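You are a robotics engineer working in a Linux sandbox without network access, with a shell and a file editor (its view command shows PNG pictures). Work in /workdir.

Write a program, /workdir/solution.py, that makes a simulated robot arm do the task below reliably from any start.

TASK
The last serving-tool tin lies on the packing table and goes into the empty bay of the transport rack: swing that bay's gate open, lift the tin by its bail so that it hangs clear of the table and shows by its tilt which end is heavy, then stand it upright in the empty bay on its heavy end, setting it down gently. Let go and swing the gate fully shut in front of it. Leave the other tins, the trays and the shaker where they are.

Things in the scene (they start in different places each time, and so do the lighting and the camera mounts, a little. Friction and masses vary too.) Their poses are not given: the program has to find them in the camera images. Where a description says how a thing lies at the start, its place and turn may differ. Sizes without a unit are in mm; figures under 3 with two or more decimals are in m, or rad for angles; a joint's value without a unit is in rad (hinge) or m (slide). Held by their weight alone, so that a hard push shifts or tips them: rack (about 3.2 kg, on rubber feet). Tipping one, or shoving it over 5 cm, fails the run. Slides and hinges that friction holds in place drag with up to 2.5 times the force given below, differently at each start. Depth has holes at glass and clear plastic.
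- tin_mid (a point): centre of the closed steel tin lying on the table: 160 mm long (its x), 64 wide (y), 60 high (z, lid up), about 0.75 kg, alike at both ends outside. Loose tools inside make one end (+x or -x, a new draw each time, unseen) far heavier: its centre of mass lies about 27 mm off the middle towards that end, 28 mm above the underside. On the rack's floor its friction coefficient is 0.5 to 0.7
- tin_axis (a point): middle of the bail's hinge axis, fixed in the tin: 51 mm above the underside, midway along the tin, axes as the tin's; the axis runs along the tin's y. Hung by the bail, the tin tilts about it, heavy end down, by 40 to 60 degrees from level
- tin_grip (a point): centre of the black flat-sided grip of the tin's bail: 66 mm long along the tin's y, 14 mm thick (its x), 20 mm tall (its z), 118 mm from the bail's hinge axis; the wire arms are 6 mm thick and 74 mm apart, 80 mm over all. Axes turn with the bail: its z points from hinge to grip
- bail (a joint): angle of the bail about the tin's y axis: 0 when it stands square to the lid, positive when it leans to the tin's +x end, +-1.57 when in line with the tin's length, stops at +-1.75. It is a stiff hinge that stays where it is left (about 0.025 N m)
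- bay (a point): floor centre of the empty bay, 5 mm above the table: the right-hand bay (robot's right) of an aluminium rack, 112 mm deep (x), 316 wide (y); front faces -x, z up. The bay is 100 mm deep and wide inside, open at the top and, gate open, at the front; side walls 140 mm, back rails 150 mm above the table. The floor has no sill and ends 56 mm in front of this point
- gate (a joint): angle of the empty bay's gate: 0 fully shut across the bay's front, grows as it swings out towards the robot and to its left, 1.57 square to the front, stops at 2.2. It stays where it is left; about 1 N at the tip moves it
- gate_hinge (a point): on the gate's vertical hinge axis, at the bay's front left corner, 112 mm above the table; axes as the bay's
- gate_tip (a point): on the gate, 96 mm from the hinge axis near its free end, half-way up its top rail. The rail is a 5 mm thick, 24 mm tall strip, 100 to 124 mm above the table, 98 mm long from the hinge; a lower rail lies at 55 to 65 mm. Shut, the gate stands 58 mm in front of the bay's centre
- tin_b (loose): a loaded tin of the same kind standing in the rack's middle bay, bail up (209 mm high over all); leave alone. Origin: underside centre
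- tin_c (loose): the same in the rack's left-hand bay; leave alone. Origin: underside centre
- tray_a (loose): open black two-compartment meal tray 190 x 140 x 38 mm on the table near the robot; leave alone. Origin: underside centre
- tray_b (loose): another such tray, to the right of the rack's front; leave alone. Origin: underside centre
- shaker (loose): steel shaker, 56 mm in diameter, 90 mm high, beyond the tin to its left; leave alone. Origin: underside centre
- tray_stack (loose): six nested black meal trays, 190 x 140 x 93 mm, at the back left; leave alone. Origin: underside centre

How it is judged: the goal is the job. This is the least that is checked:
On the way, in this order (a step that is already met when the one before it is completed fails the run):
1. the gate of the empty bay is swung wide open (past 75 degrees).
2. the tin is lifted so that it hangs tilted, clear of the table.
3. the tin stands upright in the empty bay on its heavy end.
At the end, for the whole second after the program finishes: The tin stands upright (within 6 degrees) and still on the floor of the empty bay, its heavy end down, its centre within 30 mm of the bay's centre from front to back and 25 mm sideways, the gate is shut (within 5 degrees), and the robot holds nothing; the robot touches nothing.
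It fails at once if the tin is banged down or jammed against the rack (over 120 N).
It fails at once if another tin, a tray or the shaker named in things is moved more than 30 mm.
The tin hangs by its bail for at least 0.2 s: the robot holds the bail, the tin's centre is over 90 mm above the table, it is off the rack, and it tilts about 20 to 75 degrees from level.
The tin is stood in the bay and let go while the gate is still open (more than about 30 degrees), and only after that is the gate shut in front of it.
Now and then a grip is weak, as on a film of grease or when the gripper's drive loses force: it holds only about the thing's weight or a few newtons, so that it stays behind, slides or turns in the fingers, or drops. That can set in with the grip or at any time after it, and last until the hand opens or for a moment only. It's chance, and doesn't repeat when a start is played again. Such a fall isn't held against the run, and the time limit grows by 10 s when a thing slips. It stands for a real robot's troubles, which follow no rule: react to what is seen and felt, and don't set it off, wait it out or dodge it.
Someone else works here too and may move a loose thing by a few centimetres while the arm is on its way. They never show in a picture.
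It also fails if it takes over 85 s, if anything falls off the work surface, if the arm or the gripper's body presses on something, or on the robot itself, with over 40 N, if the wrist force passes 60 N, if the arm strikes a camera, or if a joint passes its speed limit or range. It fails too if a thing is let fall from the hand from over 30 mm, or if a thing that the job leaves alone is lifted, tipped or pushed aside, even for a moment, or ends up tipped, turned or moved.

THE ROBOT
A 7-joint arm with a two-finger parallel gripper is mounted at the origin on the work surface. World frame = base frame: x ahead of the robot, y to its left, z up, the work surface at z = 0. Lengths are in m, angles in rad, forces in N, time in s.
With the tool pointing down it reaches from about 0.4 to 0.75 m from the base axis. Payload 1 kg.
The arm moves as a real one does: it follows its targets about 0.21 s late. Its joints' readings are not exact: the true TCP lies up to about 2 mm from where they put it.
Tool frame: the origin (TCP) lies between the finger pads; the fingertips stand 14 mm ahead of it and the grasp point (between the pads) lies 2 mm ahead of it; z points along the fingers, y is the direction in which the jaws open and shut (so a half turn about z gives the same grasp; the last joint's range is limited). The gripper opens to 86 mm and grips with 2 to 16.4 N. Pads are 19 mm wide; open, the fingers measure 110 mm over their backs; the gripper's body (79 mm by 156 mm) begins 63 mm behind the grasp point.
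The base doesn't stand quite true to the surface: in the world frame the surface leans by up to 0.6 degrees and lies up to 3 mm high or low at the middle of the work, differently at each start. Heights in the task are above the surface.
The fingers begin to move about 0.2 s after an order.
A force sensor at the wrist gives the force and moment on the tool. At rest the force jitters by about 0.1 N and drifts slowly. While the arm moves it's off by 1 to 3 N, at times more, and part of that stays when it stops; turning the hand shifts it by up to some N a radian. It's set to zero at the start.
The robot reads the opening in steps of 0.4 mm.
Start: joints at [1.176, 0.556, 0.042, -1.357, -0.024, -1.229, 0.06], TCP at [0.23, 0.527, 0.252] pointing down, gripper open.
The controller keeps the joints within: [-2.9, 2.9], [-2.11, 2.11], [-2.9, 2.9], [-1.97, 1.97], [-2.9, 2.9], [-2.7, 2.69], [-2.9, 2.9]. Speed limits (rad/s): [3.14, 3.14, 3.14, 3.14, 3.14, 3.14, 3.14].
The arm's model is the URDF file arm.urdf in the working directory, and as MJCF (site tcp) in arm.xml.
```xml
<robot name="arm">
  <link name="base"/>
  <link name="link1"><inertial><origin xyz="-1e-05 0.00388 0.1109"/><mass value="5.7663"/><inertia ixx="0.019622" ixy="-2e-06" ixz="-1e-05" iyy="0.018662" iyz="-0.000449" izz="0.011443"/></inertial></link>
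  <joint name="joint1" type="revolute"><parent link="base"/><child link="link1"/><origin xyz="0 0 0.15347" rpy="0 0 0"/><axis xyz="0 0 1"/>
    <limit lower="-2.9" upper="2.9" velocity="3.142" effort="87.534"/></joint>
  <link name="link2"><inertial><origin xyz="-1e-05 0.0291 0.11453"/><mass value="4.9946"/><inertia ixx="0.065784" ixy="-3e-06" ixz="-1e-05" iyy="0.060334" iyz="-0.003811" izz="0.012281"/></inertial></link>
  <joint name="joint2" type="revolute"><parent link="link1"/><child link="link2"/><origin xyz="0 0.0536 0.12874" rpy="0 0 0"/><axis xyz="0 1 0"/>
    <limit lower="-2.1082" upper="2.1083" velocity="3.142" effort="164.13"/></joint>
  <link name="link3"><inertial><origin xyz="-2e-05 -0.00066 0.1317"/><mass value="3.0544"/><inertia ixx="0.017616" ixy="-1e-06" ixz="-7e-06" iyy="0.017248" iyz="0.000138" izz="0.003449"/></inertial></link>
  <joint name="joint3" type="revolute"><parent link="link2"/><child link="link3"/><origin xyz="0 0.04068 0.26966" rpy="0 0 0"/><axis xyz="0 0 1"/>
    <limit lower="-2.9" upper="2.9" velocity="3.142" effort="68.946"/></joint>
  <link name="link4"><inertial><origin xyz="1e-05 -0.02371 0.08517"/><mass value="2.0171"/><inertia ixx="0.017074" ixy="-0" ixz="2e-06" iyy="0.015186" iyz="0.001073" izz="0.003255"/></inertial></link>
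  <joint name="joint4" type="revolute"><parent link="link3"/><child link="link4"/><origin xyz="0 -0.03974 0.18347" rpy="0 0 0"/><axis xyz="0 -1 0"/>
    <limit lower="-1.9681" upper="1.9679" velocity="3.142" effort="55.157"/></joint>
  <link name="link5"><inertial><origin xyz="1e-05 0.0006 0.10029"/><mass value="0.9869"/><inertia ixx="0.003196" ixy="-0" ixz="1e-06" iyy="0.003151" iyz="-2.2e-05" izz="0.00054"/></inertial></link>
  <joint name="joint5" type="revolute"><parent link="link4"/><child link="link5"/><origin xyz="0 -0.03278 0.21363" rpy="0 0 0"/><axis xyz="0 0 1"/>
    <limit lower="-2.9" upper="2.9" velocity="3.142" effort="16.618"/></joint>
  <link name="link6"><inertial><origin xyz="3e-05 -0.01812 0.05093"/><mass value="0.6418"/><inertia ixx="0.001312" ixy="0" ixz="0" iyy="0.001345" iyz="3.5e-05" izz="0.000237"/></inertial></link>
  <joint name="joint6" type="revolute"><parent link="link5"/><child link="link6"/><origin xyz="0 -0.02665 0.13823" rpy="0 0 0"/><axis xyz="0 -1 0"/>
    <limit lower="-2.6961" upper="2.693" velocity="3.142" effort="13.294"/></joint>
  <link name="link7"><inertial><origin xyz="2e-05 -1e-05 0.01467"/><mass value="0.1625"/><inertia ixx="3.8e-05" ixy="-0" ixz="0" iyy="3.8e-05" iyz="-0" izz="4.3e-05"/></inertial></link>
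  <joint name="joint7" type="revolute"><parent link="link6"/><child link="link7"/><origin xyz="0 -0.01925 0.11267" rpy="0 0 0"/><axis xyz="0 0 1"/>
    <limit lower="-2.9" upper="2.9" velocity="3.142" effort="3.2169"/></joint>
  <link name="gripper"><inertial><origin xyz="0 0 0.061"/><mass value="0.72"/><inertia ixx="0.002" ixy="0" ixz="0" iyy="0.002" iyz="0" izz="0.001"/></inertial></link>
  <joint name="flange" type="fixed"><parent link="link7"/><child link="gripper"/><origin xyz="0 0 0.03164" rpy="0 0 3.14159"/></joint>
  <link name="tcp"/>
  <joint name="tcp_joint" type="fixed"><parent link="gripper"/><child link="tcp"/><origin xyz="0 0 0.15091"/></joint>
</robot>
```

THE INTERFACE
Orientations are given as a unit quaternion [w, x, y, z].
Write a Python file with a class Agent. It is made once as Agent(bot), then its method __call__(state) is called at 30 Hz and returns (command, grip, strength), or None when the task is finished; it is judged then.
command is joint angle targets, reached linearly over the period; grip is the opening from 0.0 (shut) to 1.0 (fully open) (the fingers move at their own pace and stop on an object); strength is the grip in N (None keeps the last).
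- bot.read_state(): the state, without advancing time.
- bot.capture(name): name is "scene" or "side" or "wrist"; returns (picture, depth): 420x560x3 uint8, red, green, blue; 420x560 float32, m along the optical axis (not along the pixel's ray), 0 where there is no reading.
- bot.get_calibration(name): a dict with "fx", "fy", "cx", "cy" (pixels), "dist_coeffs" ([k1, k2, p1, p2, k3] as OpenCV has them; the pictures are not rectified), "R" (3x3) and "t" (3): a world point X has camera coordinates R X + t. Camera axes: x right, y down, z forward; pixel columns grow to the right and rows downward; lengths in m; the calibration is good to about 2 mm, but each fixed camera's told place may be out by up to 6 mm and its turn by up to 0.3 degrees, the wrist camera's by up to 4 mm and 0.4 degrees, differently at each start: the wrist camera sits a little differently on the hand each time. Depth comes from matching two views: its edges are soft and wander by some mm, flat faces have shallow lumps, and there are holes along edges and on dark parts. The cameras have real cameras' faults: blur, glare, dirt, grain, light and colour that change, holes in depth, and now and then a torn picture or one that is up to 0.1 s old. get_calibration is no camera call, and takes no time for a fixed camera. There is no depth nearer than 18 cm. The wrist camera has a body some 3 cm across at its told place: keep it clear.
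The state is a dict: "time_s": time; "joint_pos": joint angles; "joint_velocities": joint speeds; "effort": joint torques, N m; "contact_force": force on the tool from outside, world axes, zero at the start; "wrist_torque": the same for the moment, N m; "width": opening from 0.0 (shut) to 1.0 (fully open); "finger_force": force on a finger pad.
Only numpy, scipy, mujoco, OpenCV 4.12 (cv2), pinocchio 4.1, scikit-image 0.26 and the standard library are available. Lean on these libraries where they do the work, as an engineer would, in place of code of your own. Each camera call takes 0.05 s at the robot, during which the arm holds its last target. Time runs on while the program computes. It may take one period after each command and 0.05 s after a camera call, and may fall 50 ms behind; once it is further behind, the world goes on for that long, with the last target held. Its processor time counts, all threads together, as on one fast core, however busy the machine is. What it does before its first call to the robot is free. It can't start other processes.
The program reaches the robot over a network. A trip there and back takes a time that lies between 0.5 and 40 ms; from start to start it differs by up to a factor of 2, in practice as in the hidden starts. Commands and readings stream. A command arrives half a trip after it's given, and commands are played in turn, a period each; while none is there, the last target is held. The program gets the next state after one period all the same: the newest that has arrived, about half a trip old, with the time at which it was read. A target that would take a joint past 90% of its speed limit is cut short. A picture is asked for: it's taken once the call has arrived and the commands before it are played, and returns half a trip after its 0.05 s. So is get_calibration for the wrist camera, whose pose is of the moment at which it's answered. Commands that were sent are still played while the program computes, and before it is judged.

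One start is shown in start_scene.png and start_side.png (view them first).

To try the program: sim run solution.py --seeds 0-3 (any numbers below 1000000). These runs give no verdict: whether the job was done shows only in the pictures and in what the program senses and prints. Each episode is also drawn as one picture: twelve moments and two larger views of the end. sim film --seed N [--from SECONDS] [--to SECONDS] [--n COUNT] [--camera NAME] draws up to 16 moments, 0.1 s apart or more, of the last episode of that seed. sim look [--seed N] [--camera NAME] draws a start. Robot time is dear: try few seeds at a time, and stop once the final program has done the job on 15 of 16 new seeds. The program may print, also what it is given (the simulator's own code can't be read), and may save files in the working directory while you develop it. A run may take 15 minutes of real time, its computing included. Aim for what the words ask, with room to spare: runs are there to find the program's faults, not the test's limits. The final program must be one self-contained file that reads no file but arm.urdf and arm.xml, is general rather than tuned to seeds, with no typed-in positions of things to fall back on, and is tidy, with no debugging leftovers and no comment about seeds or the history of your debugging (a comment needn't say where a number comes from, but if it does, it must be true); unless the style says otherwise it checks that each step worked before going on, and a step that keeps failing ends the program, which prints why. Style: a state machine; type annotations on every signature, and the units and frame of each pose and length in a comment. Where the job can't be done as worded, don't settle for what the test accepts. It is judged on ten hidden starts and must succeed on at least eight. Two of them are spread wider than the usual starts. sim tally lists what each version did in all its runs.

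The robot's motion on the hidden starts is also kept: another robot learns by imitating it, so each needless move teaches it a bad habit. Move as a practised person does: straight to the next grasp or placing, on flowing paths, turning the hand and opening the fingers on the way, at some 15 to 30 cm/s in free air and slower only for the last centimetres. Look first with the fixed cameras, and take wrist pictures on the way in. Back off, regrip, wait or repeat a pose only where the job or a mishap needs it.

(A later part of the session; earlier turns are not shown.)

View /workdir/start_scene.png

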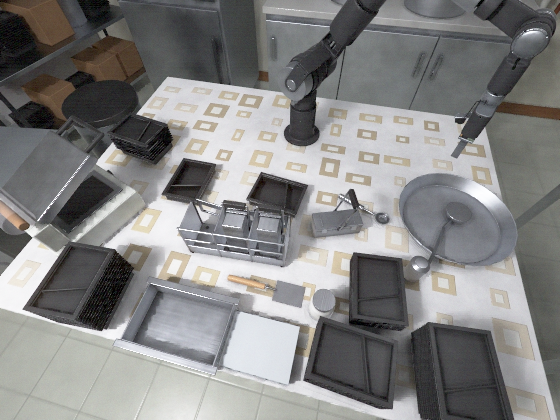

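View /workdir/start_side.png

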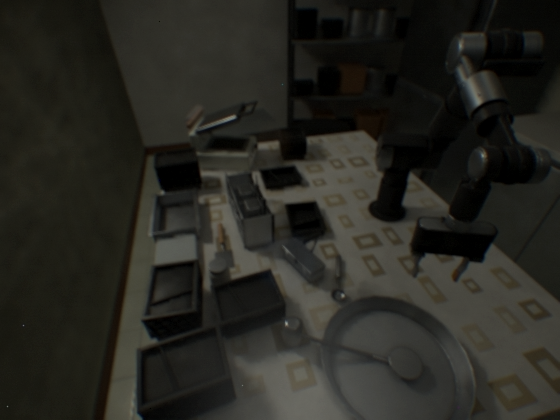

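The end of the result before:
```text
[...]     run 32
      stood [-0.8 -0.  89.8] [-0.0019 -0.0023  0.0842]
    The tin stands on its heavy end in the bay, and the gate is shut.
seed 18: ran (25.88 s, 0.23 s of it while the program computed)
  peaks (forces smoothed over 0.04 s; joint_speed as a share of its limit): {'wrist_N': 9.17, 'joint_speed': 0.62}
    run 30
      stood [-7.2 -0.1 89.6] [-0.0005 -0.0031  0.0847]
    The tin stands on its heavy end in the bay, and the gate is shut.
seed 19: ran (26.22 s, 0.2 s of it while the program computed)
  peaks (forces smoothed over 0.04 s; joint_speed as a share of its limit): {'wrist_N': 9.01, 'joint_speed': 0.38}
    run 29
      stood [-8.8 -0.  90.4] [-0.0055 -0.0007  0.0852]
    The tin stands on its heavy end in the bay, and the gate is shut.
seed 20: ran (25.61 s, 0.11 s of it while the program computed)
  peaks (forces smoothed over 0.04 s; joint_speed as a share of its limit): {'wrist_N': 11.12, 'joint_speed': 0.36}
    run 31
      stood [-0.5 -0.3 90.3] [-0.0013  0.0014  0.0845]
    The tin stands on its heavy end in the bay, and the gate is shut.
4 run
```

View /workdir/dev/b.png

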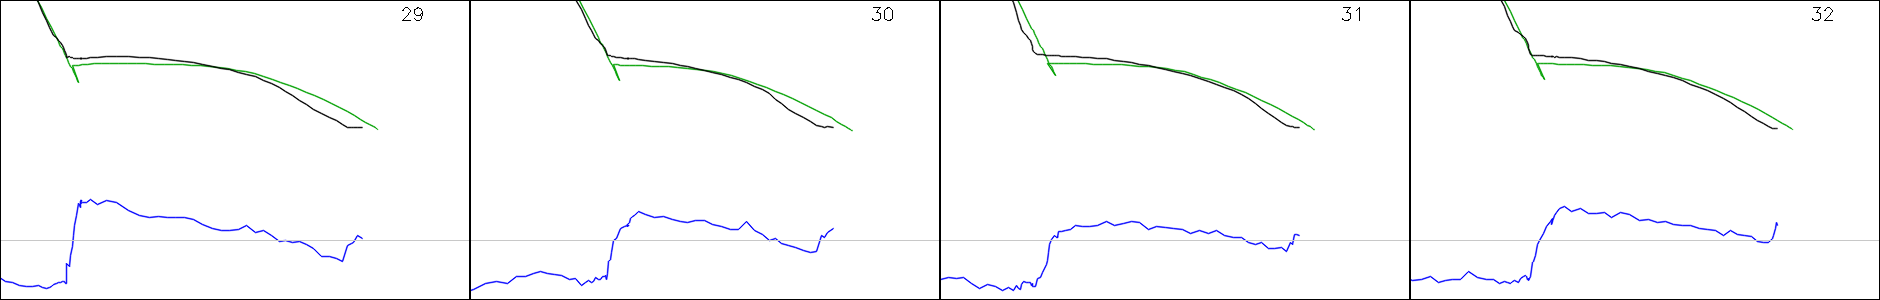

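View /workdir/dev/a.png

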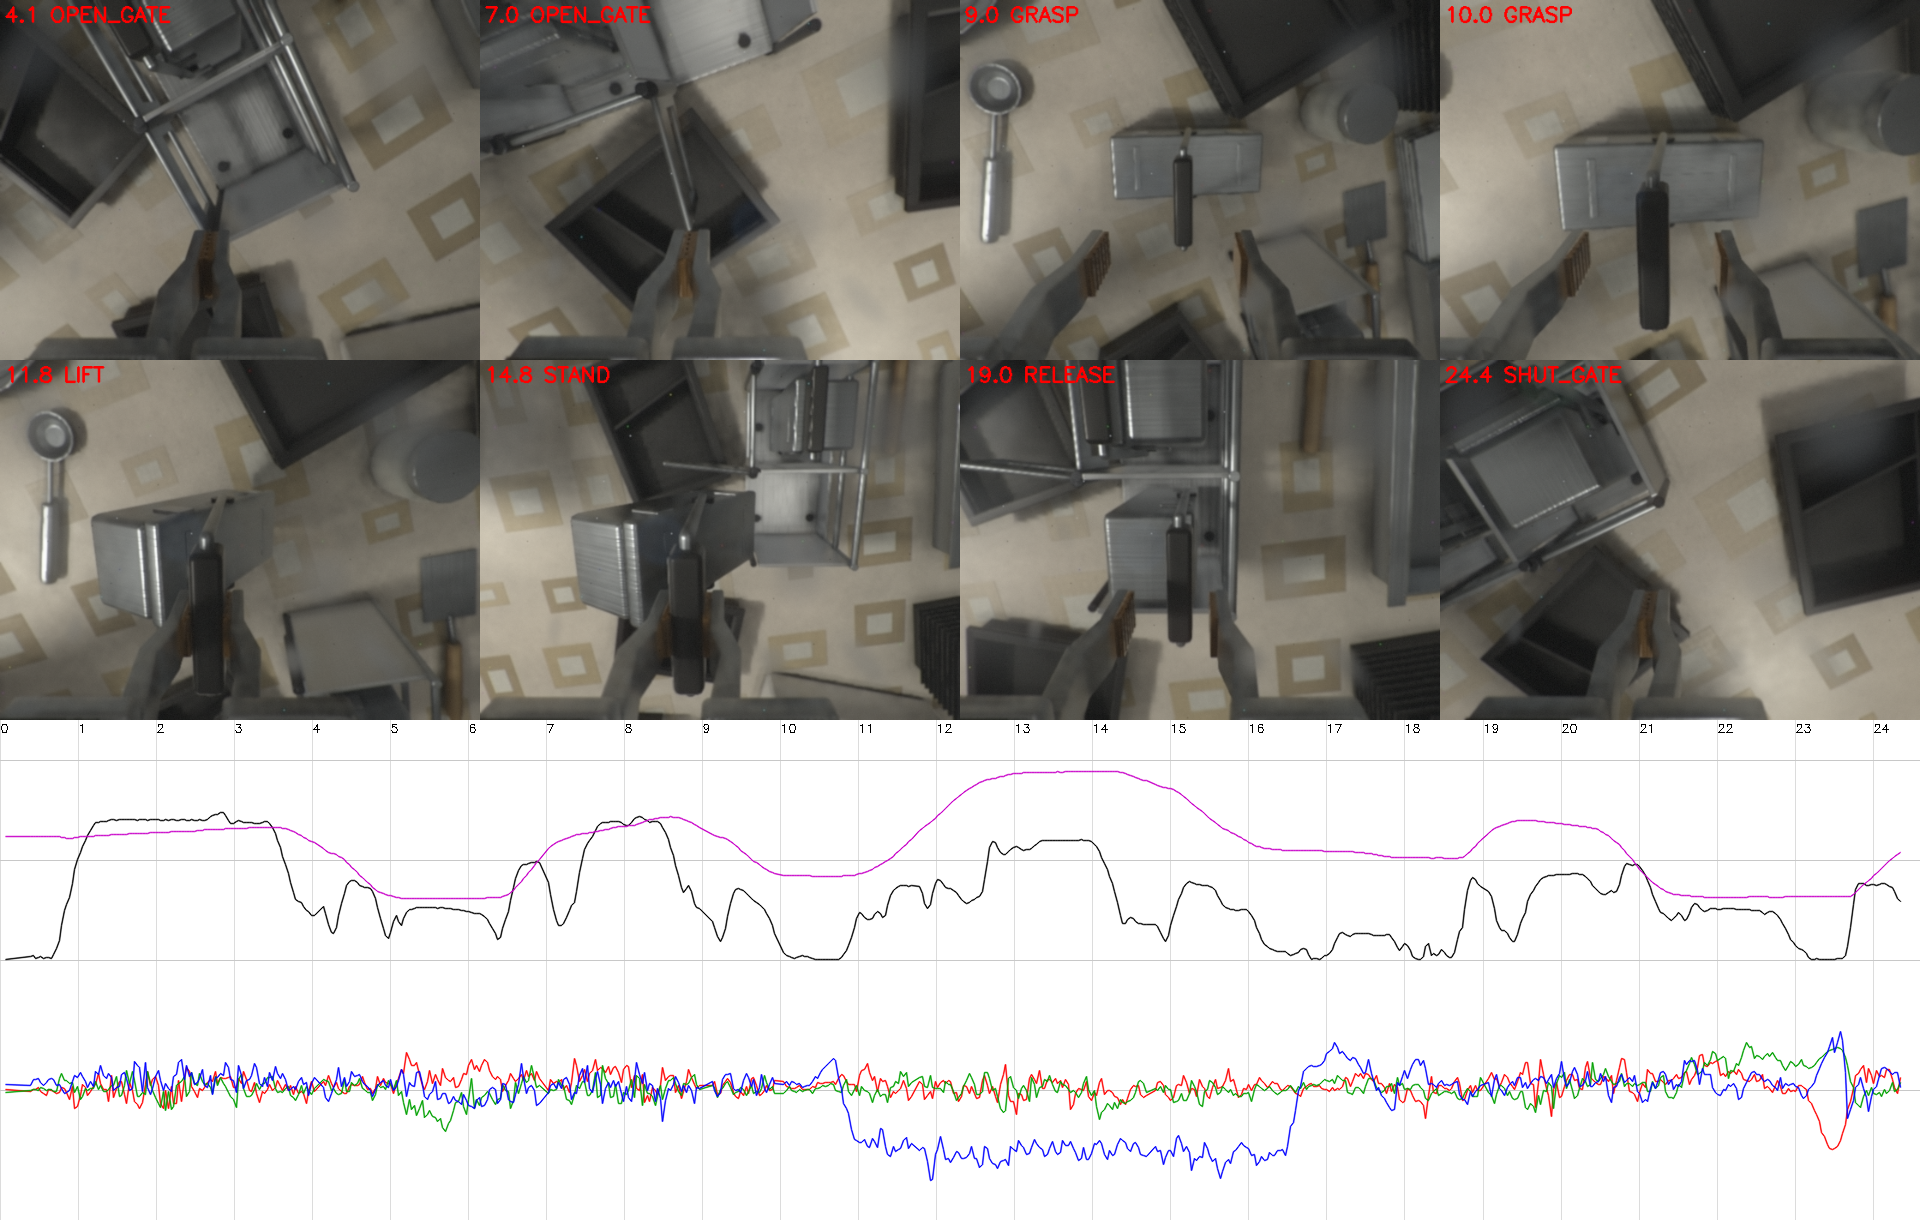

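```bash
cd /workdir; sim run solution.py --seeds 100-107 | grep -v -e printed
```

```text
seed 100: ran (25.62 s, 0.2 s of it while the program computed)
  peaks (forces smoothed over 0.04 s; joint_speed as a share of its limit): {'wrist_N': 9.75, 'joint_speed': 0.35}
    The tin stands on its heavy end in the bay, and the gate is shut.
seed 101: ran (25.58 s, 0.13 s of it while the program computed)
  peaks (forces smoothed over 0.04 s; joint_speed as a share of its limit): {'wrist_N': 9.93, 'joint_speed': 0.37}
    The tin stands on its heavy end in the bay, and the gate is shut.
seed 102: ran (25.67 s, 0.16 s of it while the program computed)
  peaks (forces smoothed over 0.04 s; joint_speed as a share of its limit): {'wrist_N': 10.79, 'joint_speed': 0.62}
    The tin stands on its heavy end in the bay, and the gate is shut.
seed 103: ran (27.47 s, 0.13 s of it while the program computed)
  peaks (forces smoothed over 0.04 s; joint_speed as a share of its limit): {'wrist_N': 7.82, 'joint_speed': 0.55}
    The tin stands on its heavy end in the bay, and the gate is shut.
seed 104: ran (25.24 s, 0.13 s of it while the program computed)
  peaks (forces smoothed over 0.04 s; joint_speed as a share of its limit): {'wrist_N': 8.81, 'joint_speed': 0.62}
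    The tin stands on its heavy end in the bay, and the gate is shut.
seed 105: ran (27.0 s, 0.19 s of it while the program computed)
  peaks (forces smoothed over 0.04 s; joint_speed as a share of its limit): {'wrist_N': 8.72, 'joint_speed': 0.59}
    The tin stands on its heavy end in the bay, and the gate is shut.
seed 106: ran (26.72 s, 0.07 s of it while the program computed)
  peaks (forces smoothed over 0.04 s; joint_speed as a share of its limit): {'wrist_N': 8.34, 'joint_speed': 0.36}
    The tin stands on its heavy end in the bay, and the gate is shut.
seed 107: ran (26.16 s, 0.1 s of it while the program computed)
  peaks (forces smoothed over 0.04 s; joint_speed as a share of its limit): {'wrist_N': 7.92, 'joint_speed': 0.47}
    The tin stands on its heavy end in the bay, and the gate is shut.
seed 100 drawn, picture: /workdir/pics/film_41_100.png
seed 101 drawn, picture: /workdir/pics/film_41_101.png
seed 102 drawn, picture: /workdir/pics/film_41_102.png
seed 103 drawn, picture: /workdir/pics/film_41_103.png
seed 104 drawn, picture: /workdir/pics/film_41_104.png
seed 105 drawn, picture: /workdir/pics/film_41_105.png
seed 106 drawn, picture: /workdir/pics/film_41_106.png
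seed 107 drawn, picture: /workdir/pics/film_41_107.png
8 run
```

```bash
cd /workdir; sim run solution.py --seeds 108-115 | grep -v -e printed -e drawn; sim tally | tail -2; python - <<'E'
import cv2,glob,numpy as np
ims=[]
for s in range(100,116):
    f=glob.glob(f'pics/film_*_{s}.png')[0];im=cv2.imread(f)
    t=np.hstack([cv2.resize(im[675:,:600],(300,225)),np.vstack([cv2.resize(im[40:190,40:260],(180,112)),cv2.resize(im[490:640,940:1160],(180,113))])]);cv2.putText(t,str(s),(5,215),0,.7,(0,0,255),2);ims.append(t)
cv2.imwrite('dev/a.png',np.vstack([np.hstack(ims[k:k+4]) for k in range(0,16,4)]))
E
```

View /workdir/dev/a.png

```text
seed 108: ran (26.27 s, 0.19 s of it while the program computed)
  peaks (forces smoothed over 0.04 s; joint_speed as a share of its limit): {'wrist_N': 8.46, 'joint_speed': 0.58}
    The tin stands on its heavy end in the bay, and the gate is shut.
seed 109: ran (24.95 s, 0.23 s of it while the program computed)
  peaks (forces smoothed over 0.04 s; joint_speed as a share of its limit): {'wrist_N': 11.01, 'joint_speed': 0.36}
    The tin stands on its heavy end in the bay, and the gate is shut.
seed 110: ran (27.11 s, 0.21 s of it while the program computed)
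  peaks (forces smoothed over 0.04 s; joint_speed as a share of its limit): {'wrist_N': 10.87, 'joint_speed': 0.37}
    The tin stands on its heavy end in the bay, and the gate is shut.
seed 111: ran (26.18 s, 0.17 s of it while the program computed)
  peaks (forces smoothed over 0.04 s; joint_speed as a share of its limit): {'wrist_N': 7.73, 'joint_speed': 0.58}
    The tin stands on its heavy end in the bay, and the gate is shut.
seed 112: ran (25.42 s, 0.17 s of it while the program computed)
  peaks (forces smoothed over 0.04 s; joint_speed as a share of its limit): {'wrist_N': 11.16, 'joint_speed': 0.37}
    The tin stands on its heavy end in the bay, and the gate is shut.
seed 113: ran (26.55 s, 0.17 s of it while the program computed)
  peaks (forces smoothed over 0.04 s; joint_speed as a share of its limit): {'wrist_N': 10.85, 'joint_speed': 0.62}
    The tin stands on its heavy end in the bay, and the gate is shut.
seed 114: ran (26.55 s, 0.18 s of it while the program computed)
  peaks (forces smoothed over 0.04 s; joint_speed as a share of its limit): {'wrist_N': 9.39, 'joint_speed': 0.6}
    The tin stands on its heavy end in the bay, and the gate is shut.
seed 115: ran (26.24 s, 0.17 s of it while the program computed)
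  peaks (forces smoothed over 0.04 s; joint_speed as a share of its limit): {'wrist_N': 7.92, 'joint_speed': 0.58}
    The tin stands on its heavy end in the bay, and the gate is shut.
8 run
version 16, dev/w.py: 4 runs, on seeds 17-20; peak wrist force 11 N, highest fall 1 mm, largest shift of a thing to be left alone 522 mm
version 17, solution.py as it stands: 16 runs, on seeds 100-115; peak wrist force 11 N, highest fall 1 mm, largest shift of a thing to be left alone 614 mm
```

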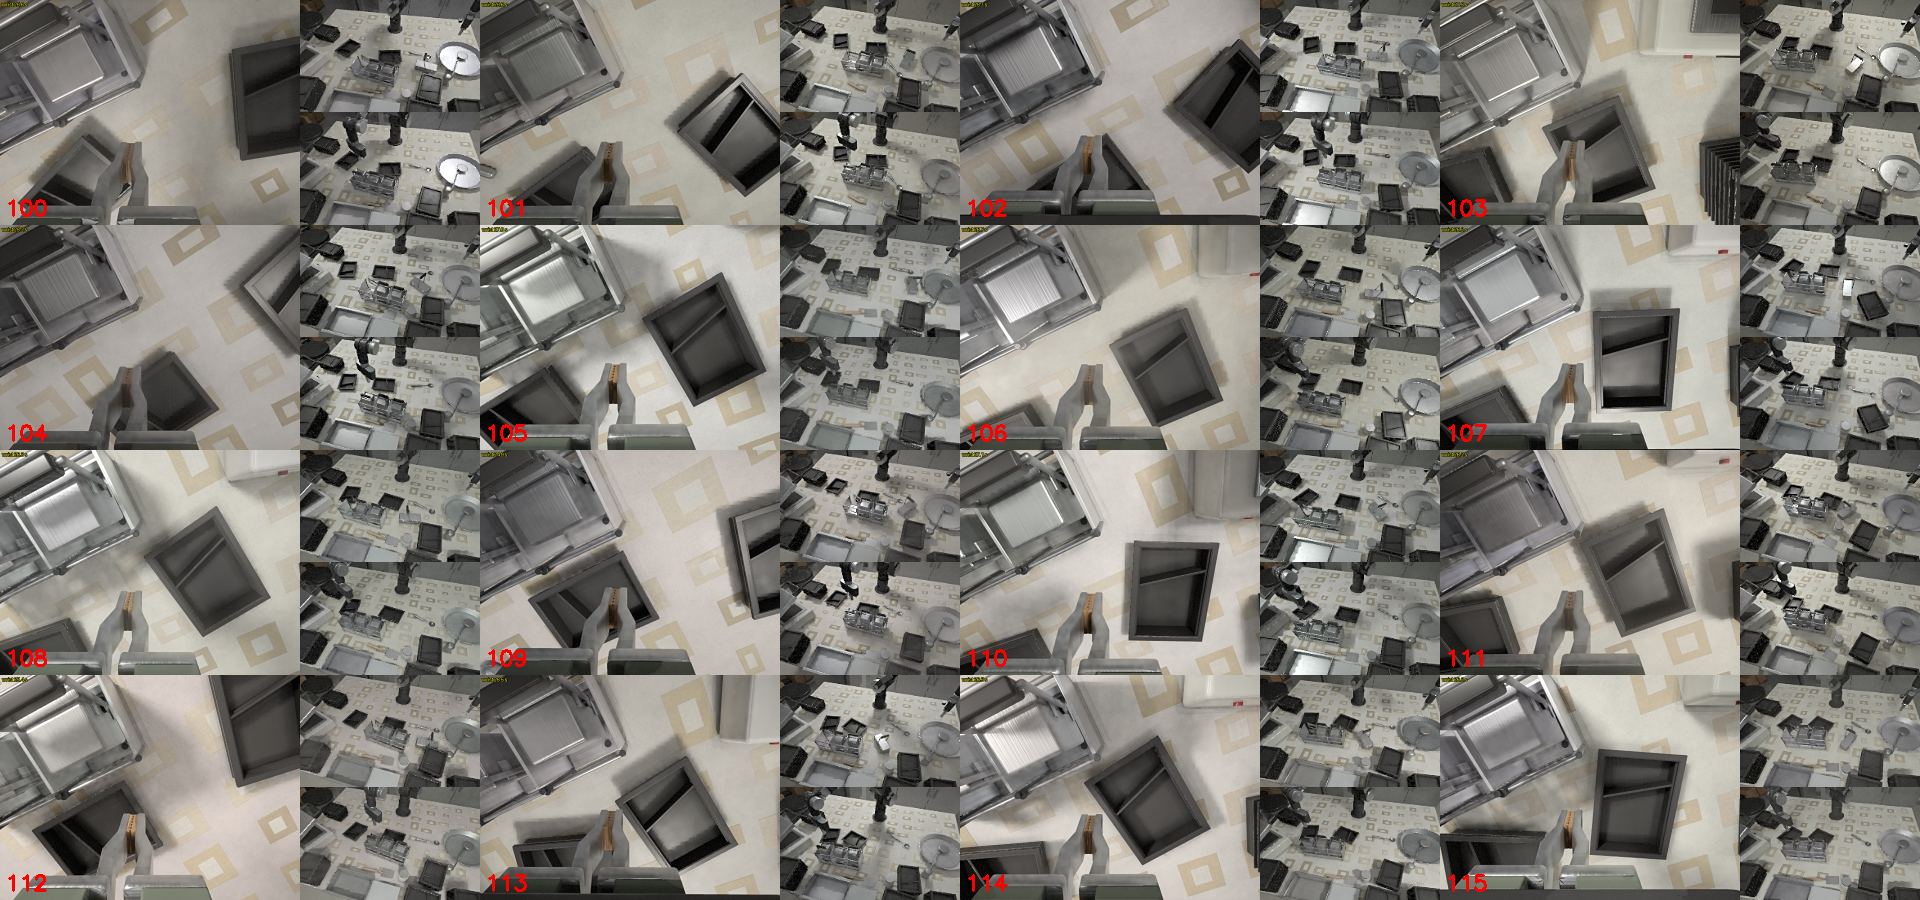

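```bash
cd /workdir; python - <<'E'
import ast
t=ast.parse(open('solution.py').read())
print('unannotated:',[f.name for f in ast.walk(t) if isinstance(f,ast.FunctionDef) and (f.returns is None or any(a.annotation is None and a.arg not in('self','cls') for a in f.args.args))])
E
grep -n -i -e 'print(' -e seed -e 'open(' -e from_xml solution.py; rm -rf data __pycache__
```

```text
unannotated: []
320:def rack_footprint(xy: Array) -> Array:
329:def lid_footprint(xy: Array) -> Array:
508:        self.model = mujoco.MjModel.from_xml_path("arm.xml")
675:                print(f"{self.sensed['time_s']:.1f} s, {self.state.name}: {mishap}")
677:                    print(f"Giving up: {self.state.name} failed {MAX_TRIES} times.")
680:        print("The tin stands on its heavy end in the bay, and the gate is shut.")
```

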